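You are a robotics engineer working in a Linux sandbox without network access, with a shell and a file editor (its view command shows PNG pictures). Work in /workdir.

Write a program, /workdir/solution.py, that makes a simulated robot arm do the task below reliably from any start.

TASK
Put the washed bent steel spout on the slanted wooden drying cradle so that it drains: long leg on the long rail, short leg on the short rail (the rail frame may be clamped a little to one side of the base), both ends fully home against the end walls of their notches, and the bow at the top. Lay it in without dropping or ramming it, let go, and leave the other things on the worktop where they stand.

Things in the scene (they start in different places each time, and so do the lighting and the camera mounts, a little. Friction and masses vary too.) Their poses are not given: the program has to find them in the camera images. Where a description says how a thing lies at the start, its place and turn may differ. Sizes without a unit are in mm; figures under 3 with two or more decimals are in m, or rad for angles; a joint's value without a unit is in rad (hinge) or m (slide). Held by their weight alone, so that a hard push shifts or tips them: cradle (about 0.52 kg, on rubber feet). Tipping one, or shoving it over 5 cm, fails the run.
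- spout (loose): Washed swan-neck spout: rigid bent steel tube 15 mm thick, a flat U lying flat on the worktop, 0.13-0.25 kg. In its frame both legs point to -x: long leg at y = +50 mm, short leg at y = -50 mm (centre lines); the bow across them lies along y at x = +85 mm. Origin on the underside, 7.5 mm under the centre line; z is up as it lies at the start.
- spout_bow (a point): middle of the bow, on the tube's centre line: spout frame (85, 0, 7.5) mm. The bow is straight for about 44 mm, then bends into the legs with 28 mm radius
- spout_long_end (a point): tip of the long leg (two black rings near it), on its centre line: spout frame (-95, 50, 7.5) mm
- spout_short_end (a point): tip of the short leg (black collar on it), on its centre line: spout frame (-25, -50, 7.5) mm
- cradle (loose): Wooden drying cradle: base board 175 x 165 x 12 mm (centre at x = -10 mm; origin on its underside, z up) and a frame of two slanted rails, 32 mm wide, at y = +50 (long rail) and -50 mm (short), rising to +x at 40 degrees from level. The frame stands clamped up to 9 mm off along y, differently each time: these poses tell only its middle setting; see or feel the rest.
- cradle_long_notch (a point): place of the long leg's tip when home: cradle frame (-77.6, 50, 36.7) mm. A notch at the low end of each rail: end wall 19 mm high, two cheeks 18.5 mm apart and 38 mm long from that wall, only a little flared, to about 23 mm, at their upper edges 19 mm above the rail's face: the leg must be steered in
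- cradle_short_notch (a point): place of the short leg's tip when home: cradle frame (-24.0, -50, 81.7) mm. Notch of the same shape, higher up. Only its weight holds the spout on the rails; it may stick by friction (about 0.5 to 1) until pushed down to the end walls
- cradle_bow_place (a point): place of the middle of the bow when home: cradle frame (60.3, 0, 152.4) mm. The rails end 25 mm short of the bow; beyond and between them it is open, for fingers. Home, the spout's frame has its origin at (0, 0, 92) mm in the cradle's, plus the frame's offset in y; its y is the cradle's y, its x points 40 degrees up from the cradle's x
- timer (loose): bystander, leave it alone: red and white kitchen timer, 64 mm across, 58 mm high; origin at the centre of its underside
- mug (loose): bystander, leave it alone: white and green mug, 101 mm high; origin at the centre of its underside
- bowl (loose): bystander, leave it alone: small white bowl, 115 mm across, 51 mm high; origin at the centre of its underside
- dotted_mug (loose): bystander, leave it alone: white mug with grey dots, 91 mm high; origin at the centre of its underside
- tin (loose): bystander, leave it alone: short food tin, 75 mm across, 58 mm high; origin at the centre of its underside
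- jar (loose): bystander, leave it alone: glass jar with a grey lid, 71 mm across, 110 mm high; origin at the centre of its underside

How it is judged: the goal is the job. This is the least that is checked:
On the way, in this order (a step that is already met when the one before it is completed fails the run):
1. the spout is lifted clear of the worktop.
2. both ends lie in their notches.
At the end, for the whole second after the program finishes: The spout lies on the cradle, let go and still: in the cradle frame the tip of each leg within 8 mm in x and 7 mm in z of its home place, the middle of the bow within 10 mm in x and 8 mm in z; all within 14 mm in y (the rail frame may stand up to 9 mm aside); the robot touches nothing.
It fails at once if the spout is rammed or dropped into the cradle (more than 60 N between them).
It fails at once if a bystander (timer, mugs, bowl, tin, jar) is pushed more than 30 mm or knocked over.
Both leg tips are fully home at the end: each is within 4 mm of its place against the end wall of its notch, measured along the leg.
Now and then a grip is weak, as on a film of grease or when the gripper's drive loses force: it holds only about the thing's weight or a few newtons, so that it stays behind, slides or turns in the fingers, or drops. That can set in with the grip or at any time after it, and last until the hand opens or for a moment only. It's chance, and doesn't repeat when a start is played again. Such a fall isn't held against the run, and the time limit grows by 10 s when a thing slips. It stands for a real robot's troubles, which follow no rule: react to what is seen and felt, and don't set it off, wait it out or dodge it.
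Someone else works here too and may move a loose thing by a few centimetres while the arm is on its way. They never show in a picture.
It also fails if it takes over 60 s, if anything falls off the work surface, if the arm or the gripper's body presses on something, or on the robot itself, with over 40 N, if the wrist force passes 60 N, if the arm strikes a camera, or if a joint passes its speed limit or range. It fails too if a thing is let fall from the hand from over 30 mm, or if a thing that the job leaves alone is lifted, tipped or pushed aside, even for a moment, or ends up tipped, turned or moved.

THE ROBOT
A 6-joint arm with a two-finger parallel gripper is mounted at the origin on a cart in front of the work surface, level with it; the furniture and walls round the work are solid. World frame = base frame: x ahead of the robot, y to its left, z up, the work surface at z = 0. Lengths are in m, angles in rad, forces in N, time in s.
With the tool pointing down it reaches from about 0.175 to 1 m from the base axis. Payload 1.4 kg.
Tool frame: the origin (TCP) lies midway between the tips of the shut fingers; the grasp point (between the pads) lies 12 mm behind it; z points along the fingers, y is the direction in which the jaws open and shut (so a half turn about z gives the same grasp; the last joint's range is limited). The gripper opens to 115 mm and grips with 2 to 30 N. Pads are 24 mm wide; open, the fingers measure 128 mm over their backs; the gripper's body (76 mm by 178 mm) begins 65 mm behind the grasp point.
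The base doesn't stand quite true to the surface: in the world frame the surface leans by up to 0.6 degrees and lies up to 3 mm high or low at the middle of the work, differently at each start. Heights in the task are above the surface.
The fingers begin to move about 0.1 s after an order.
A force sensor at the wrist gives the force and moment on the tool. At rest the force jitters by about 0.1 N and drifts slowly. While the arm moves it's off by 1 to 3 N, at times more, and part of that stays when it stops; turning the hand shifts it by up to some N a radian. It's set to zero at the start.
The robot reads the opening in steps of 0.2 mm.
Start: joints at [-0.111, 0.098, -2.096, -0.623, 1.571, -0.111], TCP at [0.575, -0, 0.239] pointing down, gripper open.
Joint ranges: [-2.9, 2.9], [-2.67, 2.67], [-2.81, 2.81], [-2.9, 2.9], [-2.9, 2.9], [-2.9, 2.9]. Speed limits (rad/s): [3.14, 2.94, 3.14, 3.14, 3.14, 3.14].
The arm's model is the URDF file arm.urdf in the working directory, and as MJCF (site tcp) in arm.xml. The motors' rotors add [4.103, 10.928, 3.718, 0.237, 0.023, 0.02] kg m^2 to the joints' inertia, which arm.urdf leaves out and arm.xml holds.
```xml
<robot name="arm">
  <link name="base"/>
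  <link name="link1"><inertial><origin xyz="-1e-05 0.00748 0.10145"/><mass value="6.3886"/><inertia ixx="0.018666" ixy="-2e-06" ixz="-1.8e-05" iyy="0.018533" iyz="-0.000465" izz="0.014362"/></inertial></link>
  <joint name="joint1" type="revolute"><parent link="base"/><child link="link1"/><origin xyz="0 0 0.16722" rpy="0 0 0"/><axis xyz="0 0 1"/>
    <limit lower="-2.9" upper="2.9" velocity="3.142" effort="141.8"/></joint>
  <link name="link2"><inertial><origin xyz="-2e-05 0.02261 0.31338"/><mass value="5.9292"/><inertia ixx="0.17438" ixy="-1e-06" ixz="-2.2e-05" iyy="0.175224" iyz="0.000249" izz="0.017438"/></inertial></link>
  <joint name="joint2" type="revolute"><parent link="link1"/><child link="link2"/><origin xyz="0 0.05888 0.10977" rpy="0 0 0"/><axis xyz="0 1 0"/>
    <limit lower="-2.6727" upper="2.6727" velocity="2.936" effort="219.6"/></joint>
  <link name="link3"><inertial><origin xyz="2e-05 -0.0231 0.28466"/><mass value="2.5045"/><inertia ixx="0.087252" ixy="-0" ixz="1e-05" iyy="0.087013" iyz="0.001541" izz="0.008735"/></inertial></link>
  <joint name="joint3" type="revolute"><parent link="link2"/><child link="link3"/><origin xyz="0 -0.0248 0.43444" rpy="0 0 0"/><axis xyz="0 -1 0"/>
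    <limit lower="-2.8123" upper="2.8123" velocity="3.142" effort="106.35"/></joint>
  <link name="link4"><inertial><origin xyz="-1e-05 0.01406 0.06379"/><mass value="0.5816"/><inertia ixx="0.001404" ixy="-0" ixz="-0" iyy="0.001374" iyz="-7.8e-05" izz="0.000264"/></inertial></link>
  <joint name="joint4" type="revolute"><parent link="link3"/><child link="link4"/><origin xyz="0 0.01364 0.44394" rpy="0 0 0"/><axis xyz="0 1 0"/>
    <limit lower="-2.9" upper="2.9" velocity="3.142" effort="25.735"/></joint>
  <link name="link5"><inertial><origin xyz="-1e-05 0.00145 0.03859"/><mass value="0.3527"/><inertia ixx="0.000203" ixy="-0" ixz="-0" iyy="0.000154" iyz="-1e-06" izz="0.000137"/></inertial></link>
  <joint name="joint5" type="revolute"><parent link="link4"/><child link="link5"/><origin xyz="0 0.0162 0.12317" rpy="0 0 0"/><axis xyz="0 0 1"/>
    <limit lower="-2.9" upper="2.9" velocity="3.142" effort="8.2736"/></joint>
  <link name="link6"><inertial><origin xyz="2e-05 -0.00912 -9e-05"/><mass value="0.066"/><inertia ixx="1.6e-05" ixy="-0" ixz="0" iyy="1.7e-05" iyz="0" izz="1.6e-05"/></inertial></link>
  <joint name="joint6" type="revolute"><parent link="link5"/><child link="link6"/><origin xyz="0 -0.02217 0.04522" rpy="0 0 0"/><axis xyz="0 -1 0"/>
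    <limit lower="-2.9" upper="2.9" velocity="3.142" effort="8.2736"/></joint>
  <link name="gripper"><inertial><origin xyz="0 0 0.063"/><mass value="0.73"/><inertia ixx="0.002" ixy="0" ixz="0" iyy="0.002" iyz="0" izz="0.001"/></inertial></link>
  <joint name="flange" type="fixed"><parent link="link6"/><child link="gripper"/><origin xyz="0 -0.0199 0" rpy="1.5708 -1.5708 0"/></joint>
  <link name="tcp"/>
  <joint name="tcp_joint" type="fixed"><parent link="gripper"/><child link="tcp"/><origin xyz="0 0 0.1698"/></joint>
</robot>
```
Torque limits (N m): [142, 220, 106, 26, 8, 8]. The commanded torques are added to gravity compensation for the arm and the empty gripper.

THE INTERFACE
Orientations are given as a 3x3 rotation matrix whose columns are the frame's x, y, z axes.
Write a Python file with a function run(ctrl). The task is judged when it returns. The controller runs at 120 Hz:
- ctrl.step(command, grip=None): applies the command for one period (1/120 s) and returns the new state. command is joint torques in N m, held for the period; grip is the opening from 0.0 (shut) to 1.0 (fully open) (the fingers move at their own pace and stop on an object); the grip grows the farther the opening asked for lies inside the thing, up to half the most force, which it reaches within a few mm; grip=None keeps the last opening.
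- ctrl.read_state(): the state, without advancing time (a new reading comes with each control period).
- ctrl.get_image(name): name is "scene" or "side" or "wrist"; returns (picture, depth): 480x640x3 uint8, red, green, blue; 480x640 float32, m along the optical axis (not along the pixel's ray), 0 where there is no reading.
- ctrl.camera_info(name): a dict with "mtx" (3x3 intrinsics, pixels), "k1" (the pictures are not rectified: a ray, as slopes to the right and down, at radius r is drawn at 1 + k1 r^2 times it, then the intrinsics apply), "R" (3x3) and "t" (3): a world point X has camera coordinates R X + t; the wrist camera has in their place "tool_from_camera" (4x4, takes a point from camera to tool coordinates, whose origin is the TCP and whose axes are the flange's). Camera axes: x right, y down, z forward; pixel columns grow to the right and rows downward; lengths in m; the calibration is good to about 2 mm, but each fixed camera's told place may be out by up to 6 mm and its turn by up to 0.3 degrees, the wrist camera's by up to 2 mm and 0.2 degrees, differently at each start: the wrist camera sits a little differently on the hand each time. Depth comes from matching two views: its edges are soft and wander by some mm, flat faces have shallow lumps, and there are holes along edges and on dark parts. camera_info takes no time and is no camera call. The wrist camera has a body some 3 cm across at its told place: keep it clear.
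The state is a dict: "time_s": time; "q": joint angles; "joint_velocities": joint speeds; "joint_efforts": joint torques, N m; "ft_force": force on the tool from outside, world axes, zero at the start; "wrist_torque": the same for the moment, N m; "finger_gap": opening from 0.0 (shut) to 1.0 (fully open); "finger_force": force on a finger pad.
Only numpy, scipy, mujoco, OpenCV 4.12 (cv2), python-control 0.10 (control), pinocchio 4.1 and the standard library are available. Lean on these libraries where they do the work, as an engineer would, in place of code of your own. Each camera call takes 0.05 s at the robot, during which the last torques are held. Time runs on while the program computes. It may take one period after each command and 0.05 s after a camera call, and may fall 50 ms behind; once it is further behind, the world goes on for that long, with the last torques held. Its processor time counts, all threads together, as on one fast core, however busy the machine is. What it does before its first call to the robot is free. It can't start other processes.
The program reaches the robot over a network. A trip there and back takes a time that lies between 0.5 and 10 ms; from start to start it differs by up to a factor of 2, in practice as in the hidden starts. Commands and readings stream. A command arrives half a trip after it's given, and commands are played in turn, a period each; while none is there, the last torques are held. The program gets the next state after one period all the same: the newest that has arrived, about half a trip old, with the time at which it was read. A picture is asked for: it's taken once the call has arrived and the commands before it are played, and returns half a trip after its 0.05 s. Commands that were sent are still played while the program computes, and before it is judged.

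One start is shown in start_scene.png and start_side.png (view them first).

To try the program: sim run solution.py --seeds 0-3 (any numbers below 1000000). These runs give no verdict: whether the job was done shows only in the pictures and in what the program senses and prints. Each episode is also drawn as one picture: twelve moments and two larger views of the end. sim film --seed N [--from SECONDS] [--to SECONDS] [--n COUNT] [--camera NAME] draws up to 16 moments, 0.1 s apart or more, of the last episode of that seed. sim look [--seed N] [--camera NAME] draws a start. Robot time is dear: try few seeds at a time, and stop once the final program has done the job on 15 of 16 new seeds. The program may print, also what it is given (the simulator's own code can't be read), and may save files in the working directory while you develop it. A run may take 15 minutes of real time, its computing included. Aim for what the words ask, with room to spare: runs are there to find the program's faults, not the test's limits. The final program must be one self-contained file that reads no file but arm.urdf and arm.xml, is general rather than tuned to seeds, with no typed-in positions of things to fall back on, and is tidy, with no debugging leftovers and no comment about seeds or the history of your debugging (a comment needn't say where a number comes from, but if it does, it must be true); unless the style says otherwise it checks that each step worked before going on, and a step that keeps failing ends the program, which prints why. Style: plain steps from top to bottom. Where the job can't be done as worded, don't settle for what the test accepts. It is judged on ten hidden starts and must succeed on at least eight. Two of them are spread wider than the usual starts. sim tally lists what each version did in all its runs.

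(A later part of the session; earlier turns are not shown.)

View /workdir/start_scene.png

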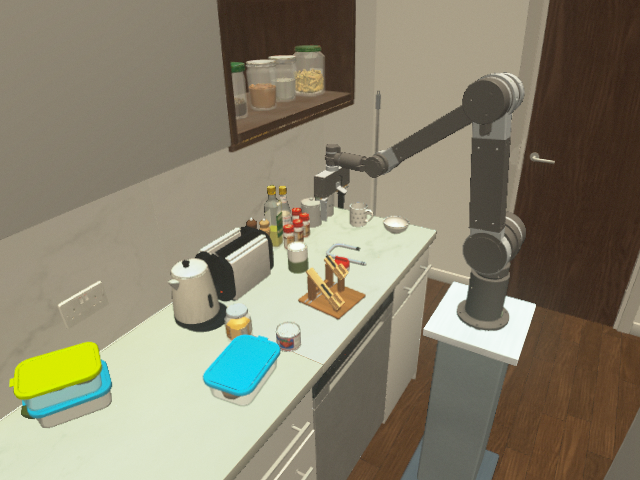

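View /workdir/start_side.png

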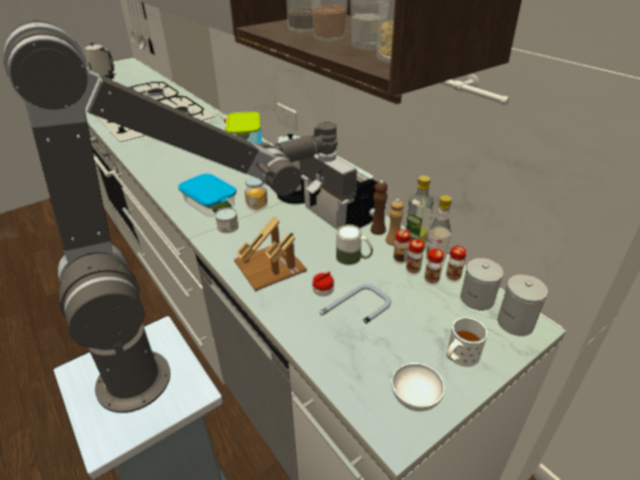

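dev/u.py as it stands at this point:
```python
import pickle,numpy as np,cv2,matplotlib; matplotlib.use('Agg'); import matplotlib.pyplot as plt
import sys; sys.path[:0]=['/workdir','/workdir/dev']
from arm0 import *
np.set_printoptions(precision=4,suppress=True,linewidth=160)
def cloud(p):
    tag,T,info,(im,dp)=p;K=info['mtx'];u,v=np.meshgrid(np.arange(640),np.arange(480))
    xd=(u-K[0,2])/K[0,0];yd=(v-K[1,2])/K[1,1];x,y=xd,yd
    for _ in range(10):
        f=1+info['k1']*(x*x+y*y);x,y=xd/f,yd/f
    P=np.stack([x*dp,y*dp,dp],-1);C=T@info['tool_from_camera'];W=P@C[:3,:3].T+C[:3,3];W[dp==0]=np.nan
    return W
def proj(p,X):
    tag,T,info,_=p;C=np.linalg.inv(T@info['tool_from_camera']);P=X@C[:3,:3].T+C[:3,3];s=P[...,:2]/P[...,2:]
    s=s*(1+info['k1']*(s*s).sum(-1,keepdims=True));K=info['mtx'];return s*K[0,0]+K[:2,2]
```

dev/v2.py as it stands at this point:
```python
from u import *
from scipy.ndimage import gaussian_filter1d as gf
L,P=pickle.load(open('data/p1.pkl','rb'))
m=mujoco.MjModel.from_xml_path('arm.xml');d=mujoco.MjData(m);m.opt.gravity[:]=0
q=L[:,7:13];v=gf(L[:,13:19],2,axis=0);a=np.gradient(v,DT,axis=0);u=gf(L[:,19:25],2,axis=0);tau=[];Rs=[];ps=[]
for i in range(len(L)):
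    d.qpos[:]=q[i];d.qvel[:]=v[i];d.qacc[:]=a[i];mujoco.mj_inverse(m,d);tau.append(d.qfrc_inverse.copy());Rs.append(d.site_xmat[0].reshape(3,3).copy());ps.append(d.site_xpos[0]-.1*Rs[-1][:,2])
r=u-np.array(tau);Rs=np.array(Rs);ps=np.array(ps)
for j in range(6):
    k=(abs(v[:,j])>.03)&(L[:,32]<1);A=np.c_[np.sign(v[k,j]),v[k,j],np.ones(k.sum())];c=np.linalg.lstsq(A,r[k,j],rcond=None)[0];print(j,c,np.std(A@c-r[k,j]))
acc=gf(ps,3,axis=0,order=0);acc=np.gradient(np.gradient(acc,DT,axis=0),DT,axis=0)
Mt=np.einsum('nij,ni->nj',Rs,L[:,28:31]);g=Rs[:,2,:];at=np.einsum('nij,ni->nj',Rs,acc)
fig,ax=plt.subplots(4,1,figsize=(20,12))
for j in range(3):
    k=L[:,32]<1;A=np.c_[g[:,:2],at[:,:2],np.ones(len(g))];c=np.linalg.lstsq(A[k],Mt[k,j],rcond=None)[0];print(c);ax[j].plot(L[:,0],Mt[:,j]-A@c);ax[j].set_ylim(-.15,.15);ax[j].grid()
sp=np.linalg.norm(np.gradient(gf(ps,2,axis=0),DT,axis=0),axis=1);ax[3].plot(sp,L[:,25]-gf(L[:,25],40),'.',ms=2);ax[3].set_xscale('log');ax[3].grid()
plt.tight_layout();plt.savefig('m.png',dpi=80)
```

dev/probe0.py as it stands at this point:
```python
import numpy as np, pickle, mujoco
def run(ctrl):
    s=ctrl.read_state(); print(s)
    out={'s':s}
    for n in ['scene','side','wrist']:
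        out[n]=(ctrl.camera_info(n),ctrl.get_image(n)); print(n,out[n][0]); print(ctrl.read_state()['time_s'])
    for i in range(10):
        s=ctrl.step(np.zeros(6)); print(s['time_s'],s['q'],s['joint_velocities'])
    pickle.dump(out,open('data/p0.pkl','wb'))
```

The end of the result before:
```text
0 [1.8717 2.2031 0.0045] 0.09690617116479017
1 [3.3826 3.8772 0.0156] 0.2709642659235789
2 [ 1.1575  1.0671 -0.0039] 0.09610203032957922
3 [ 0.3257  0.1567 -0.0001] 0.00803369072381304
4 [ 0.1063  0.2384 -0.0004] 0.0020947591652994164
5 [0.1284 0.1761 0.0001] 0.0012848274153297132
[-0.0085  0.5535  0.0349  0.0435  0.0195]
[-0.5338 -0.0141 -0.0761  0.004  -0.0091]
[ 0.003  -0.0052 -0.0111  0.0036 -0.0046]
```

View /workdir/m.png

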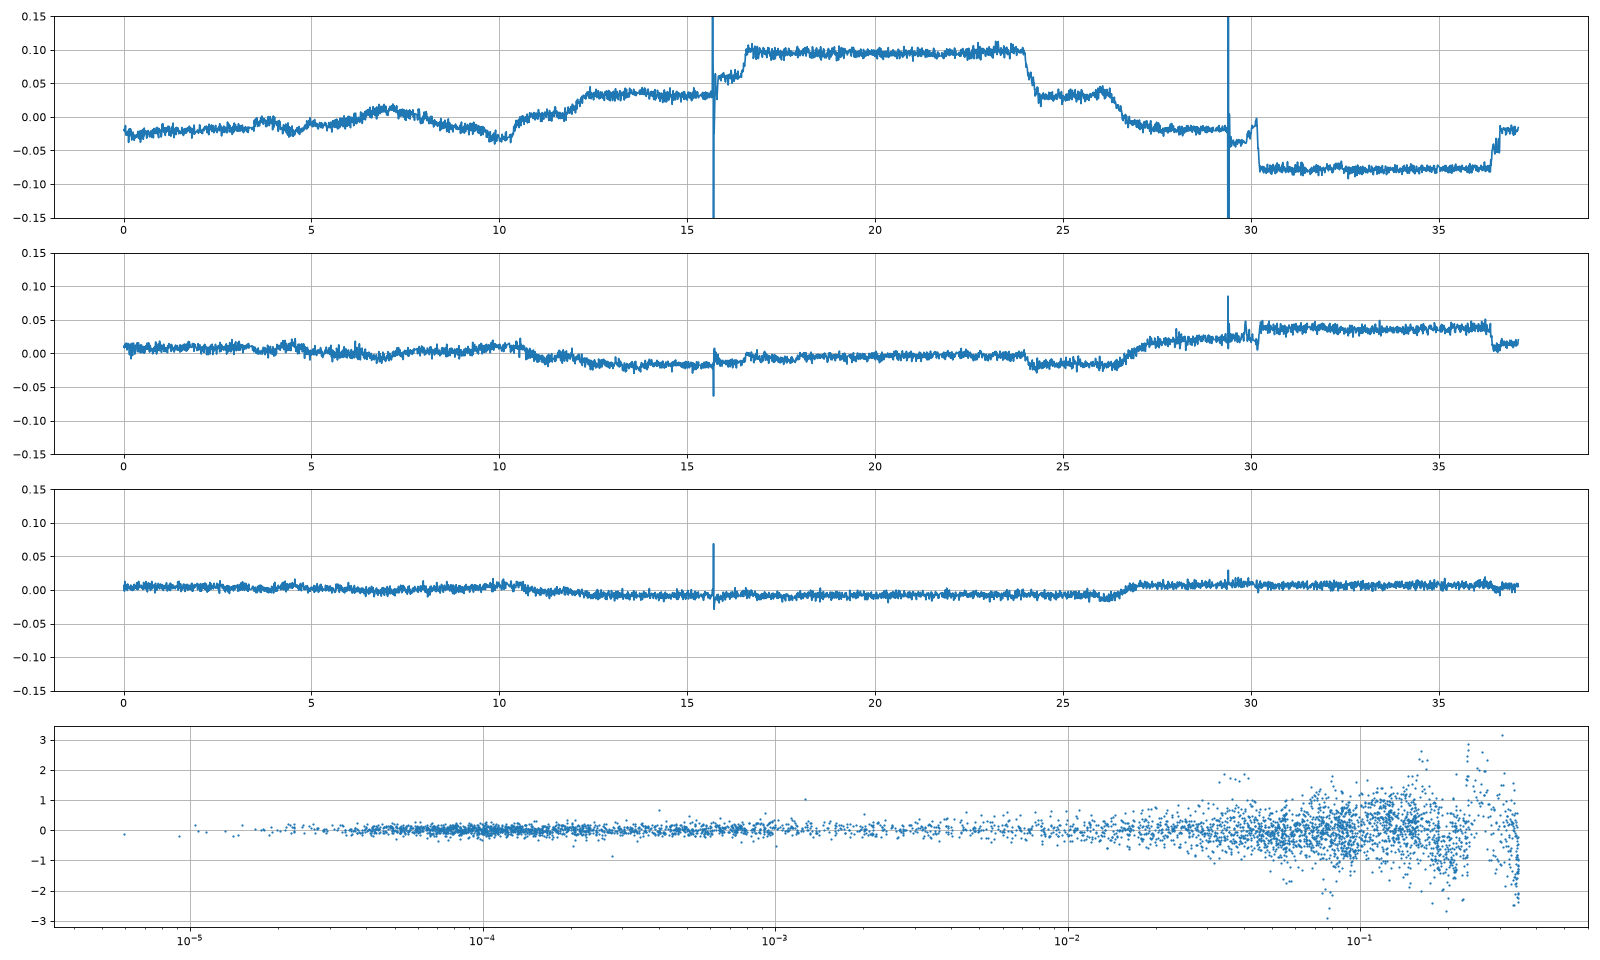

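```bash
cd /workdir; cat > solution.py <<'E'
"""Lay the bent steel spout on the slanted drying cradle.

The file has four parts: geometry, the arm, vision, and the steps of the job.
run() at the end goes through the steps in order.

Poses are 4x4 matrices, lengths are in m. "home" is the pose that the spout
has when it lies fully home; it also serves as the frame of the rails.
"""
from collections import deque
from functools import lru_cache
from itertools import product

import cv2
import mujoco
import numpy as np
from scipy.interpolate import CubicSpline
from scipy.spatial import cKDTree


class Setback(Exception):
    """A step did not work; the message says why."""


# ------------------------------------------------------------------ geometry

X, Y, Z = np.eye(3)


def shift(x=0.0, y=0.0, z=0.0):
    pose = np.eye(4)
    pose[:3, 3] = x, y, z
    return pose


def turn(rotation_vector):
    pose = np.eye(4)
    pose[:3, :3] = cv2.Rodrigues(np.asarray(rotation_vector, float))[0]
    return pose


def unit(vector):
    return vector / np.maximum(np.linalg.norm(vector, axis=-1, keepdims=True), 1e-9)


def frame(origin, z_axis, x_hint):
    """Pose(s) with the given z axis and the x axis as near as possible to x_hint."""
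    z_axis = unit(z_axis)
    y_axis = unit(np.cross(z_axis, x_hint))
    columns = np.broadcast_arrays(np.cross(y_axis, z_axis), y_axis, z_axis, origin)
    pose = np.zeros(columns[0].shape[:-1] + (4, 4))
    pose[..., :3, :] = np.stack(columns, -1)
    pose[..., 3, 3] = 1
    return pose


def heading(angle):
    return np.array([np.cos(angle), np.sin(angle), 0.0])


def outward(pose, points):
    """Points given in the frame(s) `pose`, in the coordinates around it."""
    return points @ np.swapaxes(pose[..., :3, :3], -1, -2) + pose[..., None, :3, 3]


def inward(pose, points):
    return (points - pose[:3, 3]) @ pose[:3, :3]


def rotation_between(first, second):
    quaternion, vector = np.zeros(4), np.zeros(3)
    mujoco.mju_mat2Quat(quaternion, (second[:3, :3] @ first[:3, :3].T).ravel())
    mujoco.mju_quat2Vel(vector, quaternion, 1.0)
    return vector


def thinned(points, cell):
    """One point from each occupied cell of a grid."""
    keys = np.floor(points / cell).astype(np.int64) @ np.array([1, 1 << 16, 1 << 32])
    return points[np.unique(keys, return_index=True)[1]]


def box_distance(points, low, high):
    """Signed distance of points from a box."""
    beyond = np.maximum(np.subtract(low, points), np.subtract(points, high)).T
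    outside = np.sqrt(sum(np.maximum(side, 0) ** 2 for side in beyond))
    return outside + np.minimum(np.maximum(np.maximum(beyond[0], beyond[1]), beyond[2]), 0)


RADIUS, BEND = 0.0075, 0.028
BOW_X, LEG_Y, LONG_X, SHORT_X = 0.085, 0.05, -0.095, -0.025
TIPS = np.array([[LONG_X, LEG_Y, RADIUS], [SHORT_X, -LEG_Y, RADIUS]])
SPOUT_MIDDLE = np.array([0.0, 0.0, RADIUS])
SPOUT_MASS_CENTRE = np.array([0.035, 0.012, RADIUS])
SPOUT_WEIGHT = 1.85

SLOPE = np.radians(40)
HOME_IN_CRADLE = shift(z=0.092) @ turn(-SLOPE * Y)
RAIL_END_X = 0.06
STRIP_SPAN, STRIP_WIDTH = (0.02, 0.09), 0.012    # dark strip on each rail, from its end wall


def centre_line(spacing):
    """Evenly spaced points along the spout's centre line."""
    angle = np.linspace(0, np.pi / 2, 12)
    bend = np.c_[BOW_X - BEND * (1 - np.sin(angle)), LEG_Y - BEND * (1 - np.cos(angle))]
    line = np.vstack([[LONG_X + 0.005, LEG_Y], bend, bend[::-1] * [1, -1], [SHORT_X + 0.005, -LEG_Y]])
    length = np.r_[0, np.cumsum(np.linalg.norm(np.diff(line, axis=0), axis=1))]
    at = np.linspace(0, length[-1], round(length[-1] / spacing) + 1)
    return np.c_[np.interp(at, length, line[:, 0]), np.interp(at, length, line[:, 1]),
                 np.full(len(at), RADIUS)]


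SPOUT_LINE, SPOUT_LINE_COARSE = centre_line(0.005), centre_line(0.02)
RAIL_FACES = np.array([(x, y + side, 0.0) for tip, y, _ in TIPS
                       for x in np.arange(RAIL_END_X - 0.005, tip + 0.042, -0.012)
                       for side in (-0.011, 0.0, 0.011)])


def spout_distance(points):
    """Signed distance from the tube's surface, for points in the spout's frame."""
    x, y, z = points.T
    a, b = x - (BOW_X - BEND), np.abs(y) - (LEG_Y - BEND)
    across = np.hypot(np.maximum(a, 0), np.maximum(b, 0)) + np.minimum(np.maximum(a, b), 0) - BEND
    past_tip = np.maximum(np.where(y > 0, LONG_X, SHORT_X) + RADIUS - x, 0)
    return np.sqrt(across ** 2 + (z - RADIUS) ** 2 + past_tip ** 2) - RADIUS


def cradle_distance(points):
    """Signed distance from rails, notches and board, for points in the home frame."""
    x, y, z = points.T
    wall_x = np.where(y > 0, LONG_X, SHORT_X)
    notch = np.c_[x - wall_x, np.abs(np.abs(y) - LEG_Y), z]
    rail = np.maximum(box_distance(notch, (-0.006, -0.016, -0.01), (1, 0.016, 0)), x - RAIL_END_X)
    wall = box_distance(notch, (-0.006, -0.016, 0), (0, 0.016, 0.019))
    cheek = box_distance(notch, (-0.006, 0.0102, 0), (0.038, 0.0158, 0.02))
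    board = box_distance(outward(HOME_IN_CRADLE, points), (-0.0975, -0.092, 0.008), (0.0775, 0.092, 0.012))
    return np.minimum.reduce([rail, wall, cheek, board])


def hand_distance(points, gap):
    """Distances from the fingers and from the body and camera, for points in the tool frame."""
    folded = np.c_[points[:, 0], np.abs(points[:, 1]), points[:, 2]]
    fingers = np.minimum(box_distance(folded, (-0.013, gap / 2, -0.03), (0.013, gap / 2 + 0.008, -0.003)),
                         box_distance(folded, (-0.02, gap / 2, -0.077), (0.02, gap / 2 + 0.02, -0.03)))
    body = np.minimum(box_distance(points, (-0.038, -0.089, -0.25), (0.038, 0.089, -0.072)),
                      box_distance(points, (0.03, -0.005, -0.17), (0.087, 0.04, -0.13)))
    return fingers, body


def spout_travel(first, second):
    """How far the spout's centre line lies from one pose to another, at most."""
    return np.linalg.norm(outward(first, SPOUT_LINE) - outward(second, SPOUT_LINE), axis=1).max()


# ----------------------------------------------------------------------- arm

DT = 1 / 120
FULL_GAP = 0.115
BANDWIDTH, DAMPING_RATIO, INTEGRAL_RATE = 25.0, 0.85, 5.0
DRY_FRICTION = np.array([1.9, 3.4, 1.15, 0.33, 0.105, 0.125])
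VISCOUS_FRICTION = np.array([2.2, 3.9, 1.05, 0.16, 0.24, 0.18])
JOINT_SPEED, JOINT_MARGIN = 1.9, 0.06
WEIGHT_MOMENT = 0.85     # of hand and spout about the wrist sensor, with the fingers level
STILL = np.zeros(6)


class Arm:
    """Computed-torque control along straight tool paths, and what the hand feels."""

    def __init__(self, ctrl):
        self.model = mujoco.MjModel.from_xml_path("arm.xml")
        self.model.opt.gravity[:] = 0
        self.data = mujoco.MjData(self.model)
        self.limits = self.model.jnt_range[:, 1] - JOINT_MARGIN
        self.ctrl = ctrl
        self.state = ctrl.read_state()
        self.start = np.array(self.state["q"])
        self.target = self.start.copy()
        self.integral = np.zeros(6)
        self.gap_order = FULL_GAP
        self.held = None     # pose of the spout in the tool frame while it is gripped
        self.forces = deque([np.zeros(3)] * 12, 12)
        self.moments = deque([np.zeros(3)] * 9, 9)

    def kinematics(self, q):
        """Tool pose and Jacobian."""
        self.data.qpos[:] = q
        mujoco.mj_kinematics(self.model, self.data)
        mujoco.mj_comPos(self.model, self.data)
        pose, jacobian = shift(*self.data.site_xpos[0]), np.zeros((6, 6))
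        pose[:3, :3] = self.data.site_xmat[0].reshape(3, 3)
        mujoco.mj_jacSite(self.model, self.data, jacobian[:3], jacobian[3:], 0)
        return pose, jacobian

    def solve(self, goal, guess=None):
        """Joint angles for a tool pose with the elbow up, or None if it is out of range."""
        if guess is None:
            base = np.arctan2(goal[1, 3], goal[0, 3])
            yaw = np.arctan2(goal[1, 0] + goal[0, 1], goal[0, 0] - goal[1, 1])
            guess = np.r_[base, self.start[1:5], base - yaw]
        q = guess.copy()
        for _ in range(30):
            pose, jacobian = self.kinematics(q)
            error = np.r_[goal[:3, 3] - pose[:3, 3], rotation_between(pose, goal)]
            if np.abs(error).max() < 1e-7:
                q = (q + np.pi) % (2 * np.pi) - np.pi
                usable = np.all(np.abs(q) < self.limits) and q[2] < -0.3 and 0.4 < q[4] < 2.7
                return q if usable else None
            change = np.linalg.solve(jacobian.T @ jacobian + 1e-6 * np.eye(6), jacobian.T @ error)
            q += change * min(1.0, 0.4 / np.abs(change).max())
        return None

    @property
    def pose(self):
        return self.kinematics(self.state["q"])[0]

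    @property
    def gap(self):
        return self.state["finger_gap"] * FULL_GAP

    def force(self, readings=3):
        return np.mean(list(self.forces)[-readings:], axis=0)

    def has_tube(self):
        return self.gap_order == 0 and 0.012 < self.gap < 0.022

    def slipping(self):
        """True if the tube has left the pads or the wrist feels a jolt."""
        moments = np.array(self.moments)
        jolt = np.linalg.norm(moments[-3:].mean(0) - moments[:3].mean(0))
        return not self.has_tube() or jolt > 0.07

    def load_torque(self, pose, jacobian):
        if self.held is None or not self.has_tube():
            return STILL
        lever = pose[:3, :3] @ outward(self.held, SPOUT_MASS_CENTRE)[0]
        return SPOUT_WEIGHT * (jacobian[2] + lever[1] * jacobian[3] - lever[0] * jacobian[4])

    def tick(self, q, speed=STILL, acceleration=STILL):
        """Follow the given joint motion for one period."""
        self.target = q
        pose, jacobian = self.kinematics(q)
        self.data.qvel[:] = speed
        mujoco.mj_forward(self.model, self.data)
        error = q - speed * DT - self.state["q"]
        speed_error = speed - acceleration * DT - self.state["joint_velocities"]
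        spring, inertial = np.zeros(6), np.zeros(6)
        mujoco.mj_mulM(self.model, self.data, spring, BANDWIDTH ** 2 * error)
        mujoco.mj_mulM(self.model, self.data, inertial,
                       acceleration + 2 * DAMPING_RATIO * BANDWIDTH * speed_error)
        self.integral = np.clip(self.integral + INTEGRAL_RATE * DT * spring,
                                -1.5 * DRY_FRICTION, 1.5 * DRY_FRICTION)
        friction = 0.7 * DRY_FRICTION * np.tanh(speed / 0.005 + error / 0.001) + VISCOUS_FRICTION * speed
        torque = spring + inertial + self.integral + friction + self.data.qfrc_bias
        self.state = self.ctrl.step(torque + self.load_torque(pose, jacobian), self.gap_order / FULL_GAP)
        weight = WEIGHT_MOMENT * np.array([-pose[1, 2], pose[0, 2], 0.0])
        self.forces.append(self.state["ft_force"])
        self.moments.append((self.state["wrist_torque"] - weight) @ pose[:3, :3])

    def wait(self, seconds):
        for _ in range(round(seconds / DT)):
            self.tick(self.target)

    def rest(self):
        """Leave the arm to its joints' friction, so that it stays put while the program computes."""
        self.state = self.ctrl.step(self.load_torque(*self.kinematics(self.target)), self.gap_order / FULL_GAP)

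    def set_gap(self, gap):
        """Order an opening and wait until the fingers stand still."""
        self.gap_order = gap
        self.wait(0.2)
        for _ in range(20):
            before = self.gap
            self.wait(0.1)
            if abs(self.gap - before) < 0.0003:
                return

    def line(self, goal, start=None, pivot=np.zeros(3)):
        """Joint path on which `pivot` (in the tool frame) moves straight, or None if out of range."""
        start = self.target if start is None else start
        end = self.solve(goal)
        if end is None:
            return None
        first, last = outward(self.kinematics(start)[0], pivot)[0], outward(goal, pivot)[0]
        path = [start]
        for share in np.linspace(0, 1, 13)[1:]:
            guess = start + share * (end - start)
            pose = self.kinematics(guess)[0]
            pose[:3, 3] = first + share * (last - first) - pose[:3, :3] @ pivot
            path.append(self.solve(pose, guess))
            if path[-1] is None or np.abs(path[-1] - path[-2]).max() > 1:
                return None
        return np.array(path)

    def follow(self, path, speed, until=None):
        """Run along a joint path. Returns True if the condition `until` stopped the arm early."""
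        places = np.array([self.kinematics(q)[0][:3, 3] for q in path])
        length = np.linalg.norm(np.diff(places, axis=0), axis=1).sum()
        sweep = np.abs(np.diff(path, axis=0)).max() * (len(path) - 1)
        cruise = max(length / speed, sweep / JOINT_SPEED, DT)
        ramp = np.clip(max(1.6 * min(speed, np.sqrt(length / 1.6)), 0.3 * min(sweep, sweep / cruise)), 0.12, 0.7)
        rates = np.convolve(np.ones(int(np.ceil(cruise / DT))), np.hanning(round(ramp / DT) + 2))
        rates = deque(rates / (rates.sum() * DT))
        spline = CubicSpline(np.linspace(0, 1, len(path)), path)
        share, rate, stopped = 0.0, 0.0, False
        while rates:
            previous, rate = rate, rates.popleft()
            share = min(share + (previous + rate) / 2 * DT, 1.0)
            slope = spline(share, 1)
            self.tick(spline(share), slope * rate, spline(share, 2) * rate ** 2 + slope * (rate - previous) / DT)
            if until and not stopped and until():
                stopped = True
                braking = np.linspace(rate, 0, max(2, round(0.5 * (ramp - 0.1) / DT)))
                rates = deque(min(pair) for pair in zip(rates, braking))
        return stopped

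    def move(self, goal, speed=0.4, until=None, pivot=np.zeros(3)):
        path = self.line(goal, pivot=pivot)
        if path is None:
            raise Setback(f"the arm cannot reach {np.round(goal[:3, 3], 3)} with the hand turned as needed")
        return self.follow(path, speed, until)

    def feeler(self, direction, limit):
        """A condition that holds once the force along `direction` has grown by `limit`."""
        zero = self.force(12)
        return lambda: (self.force() - zero) @ direction > limit

    def look(self):
        """Settle and take a picture with the wrist camera."""
        self.wait(0.15)
        self.rest()
        picture, depth = self.ctrl.get_image("wrist")
        self.state = self.ctrl.read_state()
        return View(picture, depth, self.ctrl.camera_info("wrist"), self.pose, self.gap)


# -------------------------------------------------------------------- vision

@lru_cache
def pixel_rays(fx, fy, cx, cy, k1):
    """The ray of each pixel at unit depth, with the lens distortion undone."""
    x, y = np.meshgrid((np.arange(640) - cx) / fx, (np.arange(480) - cy) / fy)
    scale = np.ones_like(x)
    for _ in range(5):
        scale = 1 / (1 + k1 * (x * x + y * y) * scale ** 2)
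    return np.dstack([x * scale, y * scale, np.ones_like(x)])


class View:
    """A wrist picture, with world points for every second pixel."""

    def __init__(self, picture, depth, info, tool, gap):
        self.picture, self.tool = picture, tool
        self.camera = tool @ info["tool_from_camera"]
        self.focal, self.centre, self.k1 = np.diag(info["mtx"])[:2], info["mtx"][:2, 2], info["k1"]
        self.rays = pixel_rays(*self.focal, *self.centre, self.k1)
        self.depth = np.ascontiguousarray(depth[::2, ::2])
        self.colours = picture[::2, ::2].reshape(-1, 3)
        self.points = outward(self.camera, (self.rays[::2, ::2] * self.depth[..., None]).reshape(-1, 3))
        # Readings beside holes and jumps in depth, or on the hand itself, are not used.
        jump = cv2.morphologyEx(self.depth, cv2.MORPH_GRADIENT, cv2.getStructuringElement(cv2.MORPH_CROSS, (3, 3)))
        self.usable = (jump < 12 * self.depth / self.focal[0]).ravel()
        near = np.flatnonzero(self.usable & (self.depth.ravel() < 0.19))
        in_tool = inward(tool, self.points[near])
        on_hand = (hand_distance(in_tool, gap)[0] < 0.004) | ((in_tool[:, 2] < -0.04) & (np.abs(in_tool[:, 0]) < 0.05))
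        self.usable[near[on_hand]] = False
        self.cloud = self.points[self.usable]

    def depth_beyond(self, points):
        """How far the seen surface lies behind each point; NaN where nothing was read."""
        x, y, z = np.moveaxis(inward(self.camera, points), -1, 0)
        z = np.maximum(z, 0.001)
        spread = (x * x + y * y) / z ** 2
        scale = (1 + self.k1 * np.minimum(spread, 2)) / z
        column = np.rint((x * scale * self.focal[0] + self.centre[0]) / 2).astype(int)
        row = np.rint((y * scale * self.focal[1] + self.centre[1]) / 2).astype(int)
        rows, columns = self.depth.shape
        inside = (row >= 0) & (row < rows) & (column >= 0) & (column < columns)
        seen = self.depth.ravel()[np.where(inside, row * columns + column, 0)]
        return np.where(inside & (seen > 0), seen - z, np.nan)

    def ridges(self, plain_colour):
        """Points at the core of thin colourless things that stand out from their background."""
        filled = np.where(self.depth > 0, self.depth, cv2.dilate(self.depth, np.ones((5, 5))))
        relief = cv2.morphologyEx(filled, cv2.MORPH_BLACKHAT, np.ones((19, 19))).ravel()
        chosen = np.flatnonzero(self.usable & (relief > 0.009))
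        tint = (self.colours[chosen] + 1.0) / plain_colour
        points = self.points[chosen[tint.max(1) < 1.4 * tint.min(1)]]
        return points + 0.006 * unit(points - self.camera[:3, 3])

    def slopes(self):
        """Points on faces that slant as the rails do, and their normals."""
        grid = self.points.reshape(*self.depth.shape, 3).astype(np.float32)
        even = cv2.erode(self.usable.reshape(self.depth.shape).astype(np.uint8), np.ones((7, 7))).ravel() > 0
        even &= (self.points[:, 2] > 0.05) & (self.points[:, 2] < 0.14)
        down, right = (cv2.Sobel(grid, -1, *order, ksize=7).reshape(-1, 3)[even] for order in ((0, 1), (1, 0)))
        normals = unit(np.cross(down, right))
        slanted = np.abs(normals[:, 2] - np.cos(SLOPE)) < 0.07
        return np.hstack([self.points[even], normals])[slanted]


def evidence(views, points, tolerance, inside=0.0):
    """Shares of a model's points, lying `inside` under its surface, that the views confirm and refute."""
    beyond = np.array([view.depth_beyond(points) + inside for view in views])
    confirmed = (np.abs(beyond) < tolerance).any(0)
    return confirmed.mean(-1), ((beyond > tolerance).any(0) & ~confirmed).mean(-1)


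def fit(distance, pose, points, reaches=(0.01, 0.005, 0.0025)):
    """Move `pose` until the points lie on the surface given by `distance` (robust Gauss-Newton)."""
    points = points[np.linalg.norm(points - pose[:3, 3], axis=1) < 0.16]
    points = points[np.abs(distance(inward(pose, points))) < 1.5 * reaches[0]]
    points = points[::len(points) // 1500 + 1]
    damping = np.diag([1.0] * 3 + [0.002] * 3)
    for reach in np.repeat(reaches, 4):
        local = inward(pose, points)
        residual = distance(local)
        normals = np.stack([distance(local + 1e-4 * axis) - residual for axis in (X, Y, Z)], 1) / 1e-4
        jacobian = np.hstack([normals, np.cross(local, normals)])
        weighted = jacobian.T * np.maximum(1 - (residual / reach) ** 2, 0) ** 2
        change = np.linalg.solve(weighted @ jacobian + damping, weighted @ residual)
        pose = pose @ shift(*change[:3]) @ turn(change[3:])
    return pose


class Worktop:
    """What is known of the work surface and of the things that stand on it."""

    def __init__(self, views):
        points = np.vstack([view.cloud[::11] for view in views])
        colours = np.vstack([view.colours[view.usable][::11] for view in views])
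        self.plane = np.zeros(3)
        for band in (0.012, 0.005, 0.003, 0.002):
            level = np.abs(self.height(points)) < band
            if level.sum() < 500:
                raise Setback("the worktop is not in the pictures")
            self.plane = np.linalg.lstsq(np.c_[points[level, :2], np.ones(level.sum())], points[level, 2])[0]
        self.up = unit(np.r_[-self.plane[:2], 1])
        self.colour = np.median(colours[level], axis=0) + 1.0
        self.bare = cKDTree(points[level, :2])
        self.things = np.empty((0, 3))
        for view in views:
            self.update(view)

    def height(self, points):
        return points[..., 2] - points[..., :2] @ self.plane[:2] - self.plane[2]

    def update(self, view):
        """Forget what the view sees through and add what it shows."""
        kept = self.things[~(view.depth_beyond(self.things) > 0.012)]
        self.things = thinned(np.vstack([view.cloud[self.height(view.cloud) > 0.007], kept]), 0.006)

    def forget(self, spout):
        self.things = self.things[spout_distance(inward(spout, self.things)) > 0.009]

    def things_near(self, pose, reach):
        return inward(pose, self.things[np.linalg.norm(self.things - pose[:3, 3], axis=1) < reach])

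    def hand_room(self, tool, gap):
        """Room to spare round the hand, with more asked for the body; two stray points are allowed."""
        fingers, body = hand_distance(self.things_near(tool, 0.26), gap)
        return np.partition(np.r_[np.minimum(fingers, body - 0.006), 1, 1, 1], 2)[2]

    def spout_room(self, spout):
        return np.partition(np.r_[spout_distance(self.things_near(spout, 0.18)), 1, 1, 1], 2)[2]


def straight_runs(points, count):
    """Middle and direction of the longest straight rows of points (RANSAC)."""
    random = np.random.default_rng(0)
    for _ in range(count):
        if len(points) < 10:
            return
        first, second = points[random.integers(len(points), size=(2, 1500))]
        span = np.linalg.norm(second - first, axis=1)
        pairs = np.flatnonzero((span > 0.035) & (span < 0.15))[:250]
        if not len(pairs):
            return
        middles, directions = (first + second)[pairs] / 2, unit((second - first)[pairs])
        offsets = points - middles[:, None]
        along = (offsets @ directions[..., None])[..., 0]
        aside = np.sqrt(np.maximum(np.einsum("ijk,ijk->ij", offsets, offsets) - along ** 2, 0))
        aside[np.abs(along) >= 0.09] = 1
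        line, point = np.nonzero(aside < 0.005)
        covered = np.zeros((len(pairs), 31), bool)
        covered[line, ((along[line, point] + 0.09) / 0.006).astype(int)] = True
        best = covered.sum(1).argmax()
        row = points[aside[best] < 0.008]
        yield row.mean(0), np.linalg.svd(row - row.mean(0), full_matrices=False)[2][0]
        points = points[aside[best] > 0.011]


LONG_LEG_GUESSES = np.array([turn(end * Z) @ turn(roll * X) @ shift(-x, -LEG_Y, -RADIUS) for end, roll, x in
                             product((0, np.pi), np.radians(np.arange(0, 360, 6)), np.arange(-0.065, 0.04, 0.01))])


def spout_score(views, poses, line=SPOUT_LINE):
    confirmed, refuted = evidence(views, outward(poses, line), 0.008, inside=RADIUS)
    return confirmed - 2 * refuted


def see_spout(views, worktop, expected=None):
    """Pose of the spout, however it lies, or None."""
    cloud = np.vstack([view.cloud for view in views])
    cloud = cloud[worktop.height(cloud) > 0.008]
    if expected is not None:
        pose = fit(spout_distance, expected, cloud, (0.005, 0.0025))
        if spout_score(views, pose) > 0.7:
            return pose
    ridges = np.vstack([view.ridges(worktop.colour) for view in views])
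    ridges = thinned(ridges[(worktop.height(ridges) > 0.002) & (worktop.height(ridges) < 0.22)], 0.005)
    scored = []
    for middle, direction in straight_runs(ridges, 6):
        guesses = frame(middle, np.cross(direction, np.cross(worktop.up, direction)), direction) @ LONG_LEG_GUESSES
        guesses = guesses[worktop.height(outward(guesses, TIPS)).min(1) > -0.003]
        if len(guesses):
            scores = spout_score(views, guesses, SPOUT_LINE_COARSE)
            scored.append((scores.max(), guesses[scores.argmax()]))
    poses = [fit(spout_distance, guess, cloud) for _, guess in sorted(scored, key=lambda pair: -pair[0])[:3]]
    if expected is not None:
        poses.append(pose)
    if not poses:
        return None
    scores = spout_score(views, np.array(poses))
    return poses[scores.argmax()] if scores.max() > 0.5 else None


def see_held_spout(view, held):
    """Pose of the spout in the tool frame, allowing for a swivel between the pads, or None."""
    pads = shift(z=-RADIUS)
    swivels = np.array([turn(swivel * X) for swivel in np.radians(np.arange(-120, 121, 4))])
    twists = np.array([turn(twist * Y) for twist in np.radians(np.arange(-30, 31, 6))])
    pose = fit(spout_distance, view.tool @ held, view.cloud, (0.005, 0.0025, 0.0015))
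    confirmed, refuted = evidence([view], outward(pose, SPOUT_LINE), 0.008, inside=RADIUS)
    if confirmed < 0.25 or refuted > 0.03:
        guesses = (view.tool @ pads @ twists[:, None] @ swivels @ np.linalg.inv(pads) @ held).reshape(-1, 4, 4)
        pose = fit(spout_distance, guesses[spout_score([view], guesses).argmax()], view.cloud)
        if spout_score([view], pose) < 0.08:
            return None
    return np.linalg.inv(view.tool) @ pose


def see_cradle(views, worktop):
    """The spout's home pose, from the depth of the rails and the board, or None."""
    slopes = np.vstack([view.slopes() for view in views])
    if len(slopes) < 30:
        return None
    slopes = slopes[::len(slopes) // 150 + 1]
    points, uphill = slopes[:, :3], unit(-slopes[:, 3:] * [1, 1, 0])
    heights = worktop.height(points)[:, None]
    feet = points - heights * worktop.up - uphill * (heights - HOME_IN_CRADLE[2, 3]) / np.tan(SLOPE)
    sideways = np.array([shift(y=rail + side) for rail in (LEG_Y, -LEG_Y) for side in (-0.008, 0, 0.008)])
    guesses = (frame(feet, worktop.up, uphill)[:, None] @ sideways @ HOME_IN_CRADLE).reshape(-1, 4, 4)
    confirmed, refuted = evidence(views, outward(guesses, RAIL_FACES), 0.005)
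    return refine_cradle(views, guesses[(confirmed - refuted).argmax()], np.vstack([view.cloud for view in views]))


def refine_cradle(views, home, cloud):
    home = fit(cradle_distance, home, cloud, (0.006, 0.004, 0.002))
    confirmed, refuted = evidence(views, outward(home, RAIL_FACES), 0.004)
    upright = abs(np.arcsin(home[2, 0]) - SLOPE) < 0.05 and abs(home[2, 1]) < 0.05
    return home if upright and confirmed > 0.15 and refuted < 0.1 else None


def centre_on_strips(view, home):
    """Correct `home` sideways and in yaw by the edges of the rails' dark strips, where they show."""
    step = 0.00025
    across = np.arange(-0.011, 0.0111, step)
    lever, offset = [], []
    for wall_x, rail_y, _ in TIPS:
        for x in wall_x + np.arange(STRIP_SPAN[0] + 0.004, STRIP_SPAN[1] - 0.008, 0.002):
            cut = inward(view.camera, outward(home, np.c_[np.full_like(across, x), rail_y + across, 0 * across]))
            rays = cut[:, :2] / cut[:, 2:]
            pixels = rays * (1 + view.k1 * (rays ** 2).sum(1, keepdims=True)) * view.focal + view.centre
            red, _, blue = cv2.remap(view.picture, pixels[None].astype(np.float32), None, cv2.INTER_LINEAR)[0].T
            wood = min(red[0], red[-1])
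            dark = across[red < (int(wood) + int(red.min())) / 2]
            between_wood = wood > 2 * int(red.min()) and red[0] > 1.3 * blue[0] and red[-1] > 1.3 * blue[-1]
            if between_wood and abs(len(dark) * step - STRIP_WIDTH) < 0.001 and np.ptp(dark) < STRIP_WIDTH + 0.001:
                lever.append(x * np.cos(SLOPE))
                offset.append(dark.mean())
    if len(offset) < 8:
        return home
    design = np.c_[np.ones(len(lever)), lever]
    side, yaw = np.linalg.solve(design.T @ design + np.diag([0, 0.001]), design.T @ offset)
    return home @ shift(y=side) @ turn(yaw * HOME_IN_CRADLE[2, :3])
E
cp solution.py dev/part1.py
cat > dev/t1.py <<'E'
from u import pickle,np,Rot
import time, solution as S
L,P=pickle.load(open('data/p1.pkl','rb'))
gaps=[.115]*5+[.046]*2+[.0147]*5+[.046]+[.0147]*3
def V(i):p=P[i];return S.View(*p[3],p[2],p[1],gaps[i])
def d(A,B):
    if B is None:return None
    D=np.linalg.inv(A)@B;return np.round(D[:3,3]*1000,2),np.round(Rot.from_matrix(D[:3,:3]).as_rotvec(degrees=True),2)
def T(f,*a):
    t=time.process_time();r=f(*a);print('   [%s %.0f ms]'%(f.__name__,1000*(time.process_time()-t)),end='');return r
o=pickle.load(open('data/p0.pkl','rb'))
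class C: read_state=lambda s:o['s']
arm=S.Arm(C());v0=S.View(*o['wrist'][1],o['wrist'][0],arm.pose,.115)
w=T(S.Worktop,[v0,T(V,0)]);print(w.plane,len(w.things))
H=S.centre_on_strips(V(2),S.see_cradle([V(2)],w));print(H)
for i in range(5):
    h=T(S.see_cradle,[V(i)],w);print(i,d(H,h))
    if h is not None:print(d(H,T(S.centre_on_strips,V(i),h)))
s=T(S.see_spout,[v0,V(0)],w);print(s,S.spout_score([v0],s))
for i in (5,6):
    a=T(S.see_spout,[V(i)],w);print(d(s,a));a=T(S.see_spout,[V(i)],w,s);print(d(s,a),S.spout_score([V(i)],s))
for i in (7,8,9,10,13,14,15):
    held=np.linalg.inv(P[6 if i<12 else 12][1])@s;h=T(S.see_held_spout,V(i),held);print(i,d(held,h),S.spout_score([V(i)],P[i][1]@h))
print(T(w.hand_room,P[6][1],.05),T(w.spout_room,s));T(arm.line,P[6][1])
E
OMP_NUM_THREADS=1 OPENBLAS_NUM_THREADS=1 python3 dev/t1.py
```

```text
   [V 4 ms]   [Worktop 7 ms][0.0005 0.0075 0.0012] 2974
[[ 0.7584  0.1285 -0.639   0.5205]
 [-0.1029  0.9917  0.0772  0.2644]
 [ 0.6436  0.0072  0.7654  0.096 ]
 [ 0.      0.      0.      1.    ]]
   [see_cradle 15 ms]0 (array([-0.43, -0.13, -0.09]), array([0.1 , 0.13, 0.16]))
   [centre_on_strips 3 ms](array([-0.43,  0.28, -0.09]), array([-0.17,  0.13, -0.16]))
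   [see_cradle 17 ms]1 (array([-0.36,  0.21,  0.05]), array([ 0.03,  0.15, -0.07]))
   [centre_on_strips 3 ms](array([-0.36,  0.01,  0.05]), array([-0.03,  0.15, -0.14]))
   [see_cradle 20 ms]2 (array([ 0.  , -0.37, -0.  ]), array([0.07, 0.  , 0.08]))
   [centre_on_strips 3 ms](array([ 0.,  0., -0.]), array([-0.,  0., -0.]))
   [see_cradle 14 ms]3 None
   [see_cradle 18 ms]4 None
   [see_spout 54 ms][[-0.9687 -0.2482 -0.0019  0.5623]
 [ 0.2482 -0.9687 -0.0058 -0.0669]
 [-0.0004 -0.006   1.      0.0009]
 [ 0.      0.      0.      1.    ]] 0.9861111111111112
   [see_spout 29 ms](array([-0.02,  0.1 ,  0.31]), array([-0.03, -0.28,  0.57]))
   [see_spout 4 ms](array([-0.02,  0.1 ,  0.31]), array([-0.03, -0.28,  0.57])) 0.9027777777777778
   [see_spout 14 ms]None
   [see_spout 4 ms](array([-0.21,  0.14,  0.51]), array([ 0.01, -0.25,  0.46])) 0.6944444444444444
   [see_held_spout 9 ms]7 (array([-2.15, -0.23,  0.21]), array([-0.2 , -0.39,  0.84])) 0.7083333333333334
   [see_held_spout 9 ms]8 (array([-2.03, -0.14, -0.2 ]), array([-0.14, -0.68,  0.68])) 0.7083333333333334
   [see_held_spout 8 ms]9 (array([-2.11, -0.15, -0.18]), array([-0.22, -0.62,  0.67])) 0.6944444444444444
   [see_held_spout 8 ms]10 (array([-2.12, -0.2 , -0.21]), array([-0.13, -0.7 ,  0.61])) 0.7083333333333334
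   [see_held_spout 9 ms]13 (array([-2.45,  0.08,  0.24]), array([ 0.51, -0.22,  1.06])) 0.6388888888888888
   [see_held_spout 8 ms]14 (array([-0.92, -0.38,  0.55]), array([ 0.2 , -0.01,  0.63])) 0.6111111111111112
   [see_held_spout 8 ms]15 (array([-1.36, -0.35,  0.71]), array([0.08, 0.04, 0.71])) 0.6111111111111112
   [hand_room 0 ms]   [spout_room 0 ms]0.01890518390308289 -0.0026244813807510528
   [line 2 ms]
```

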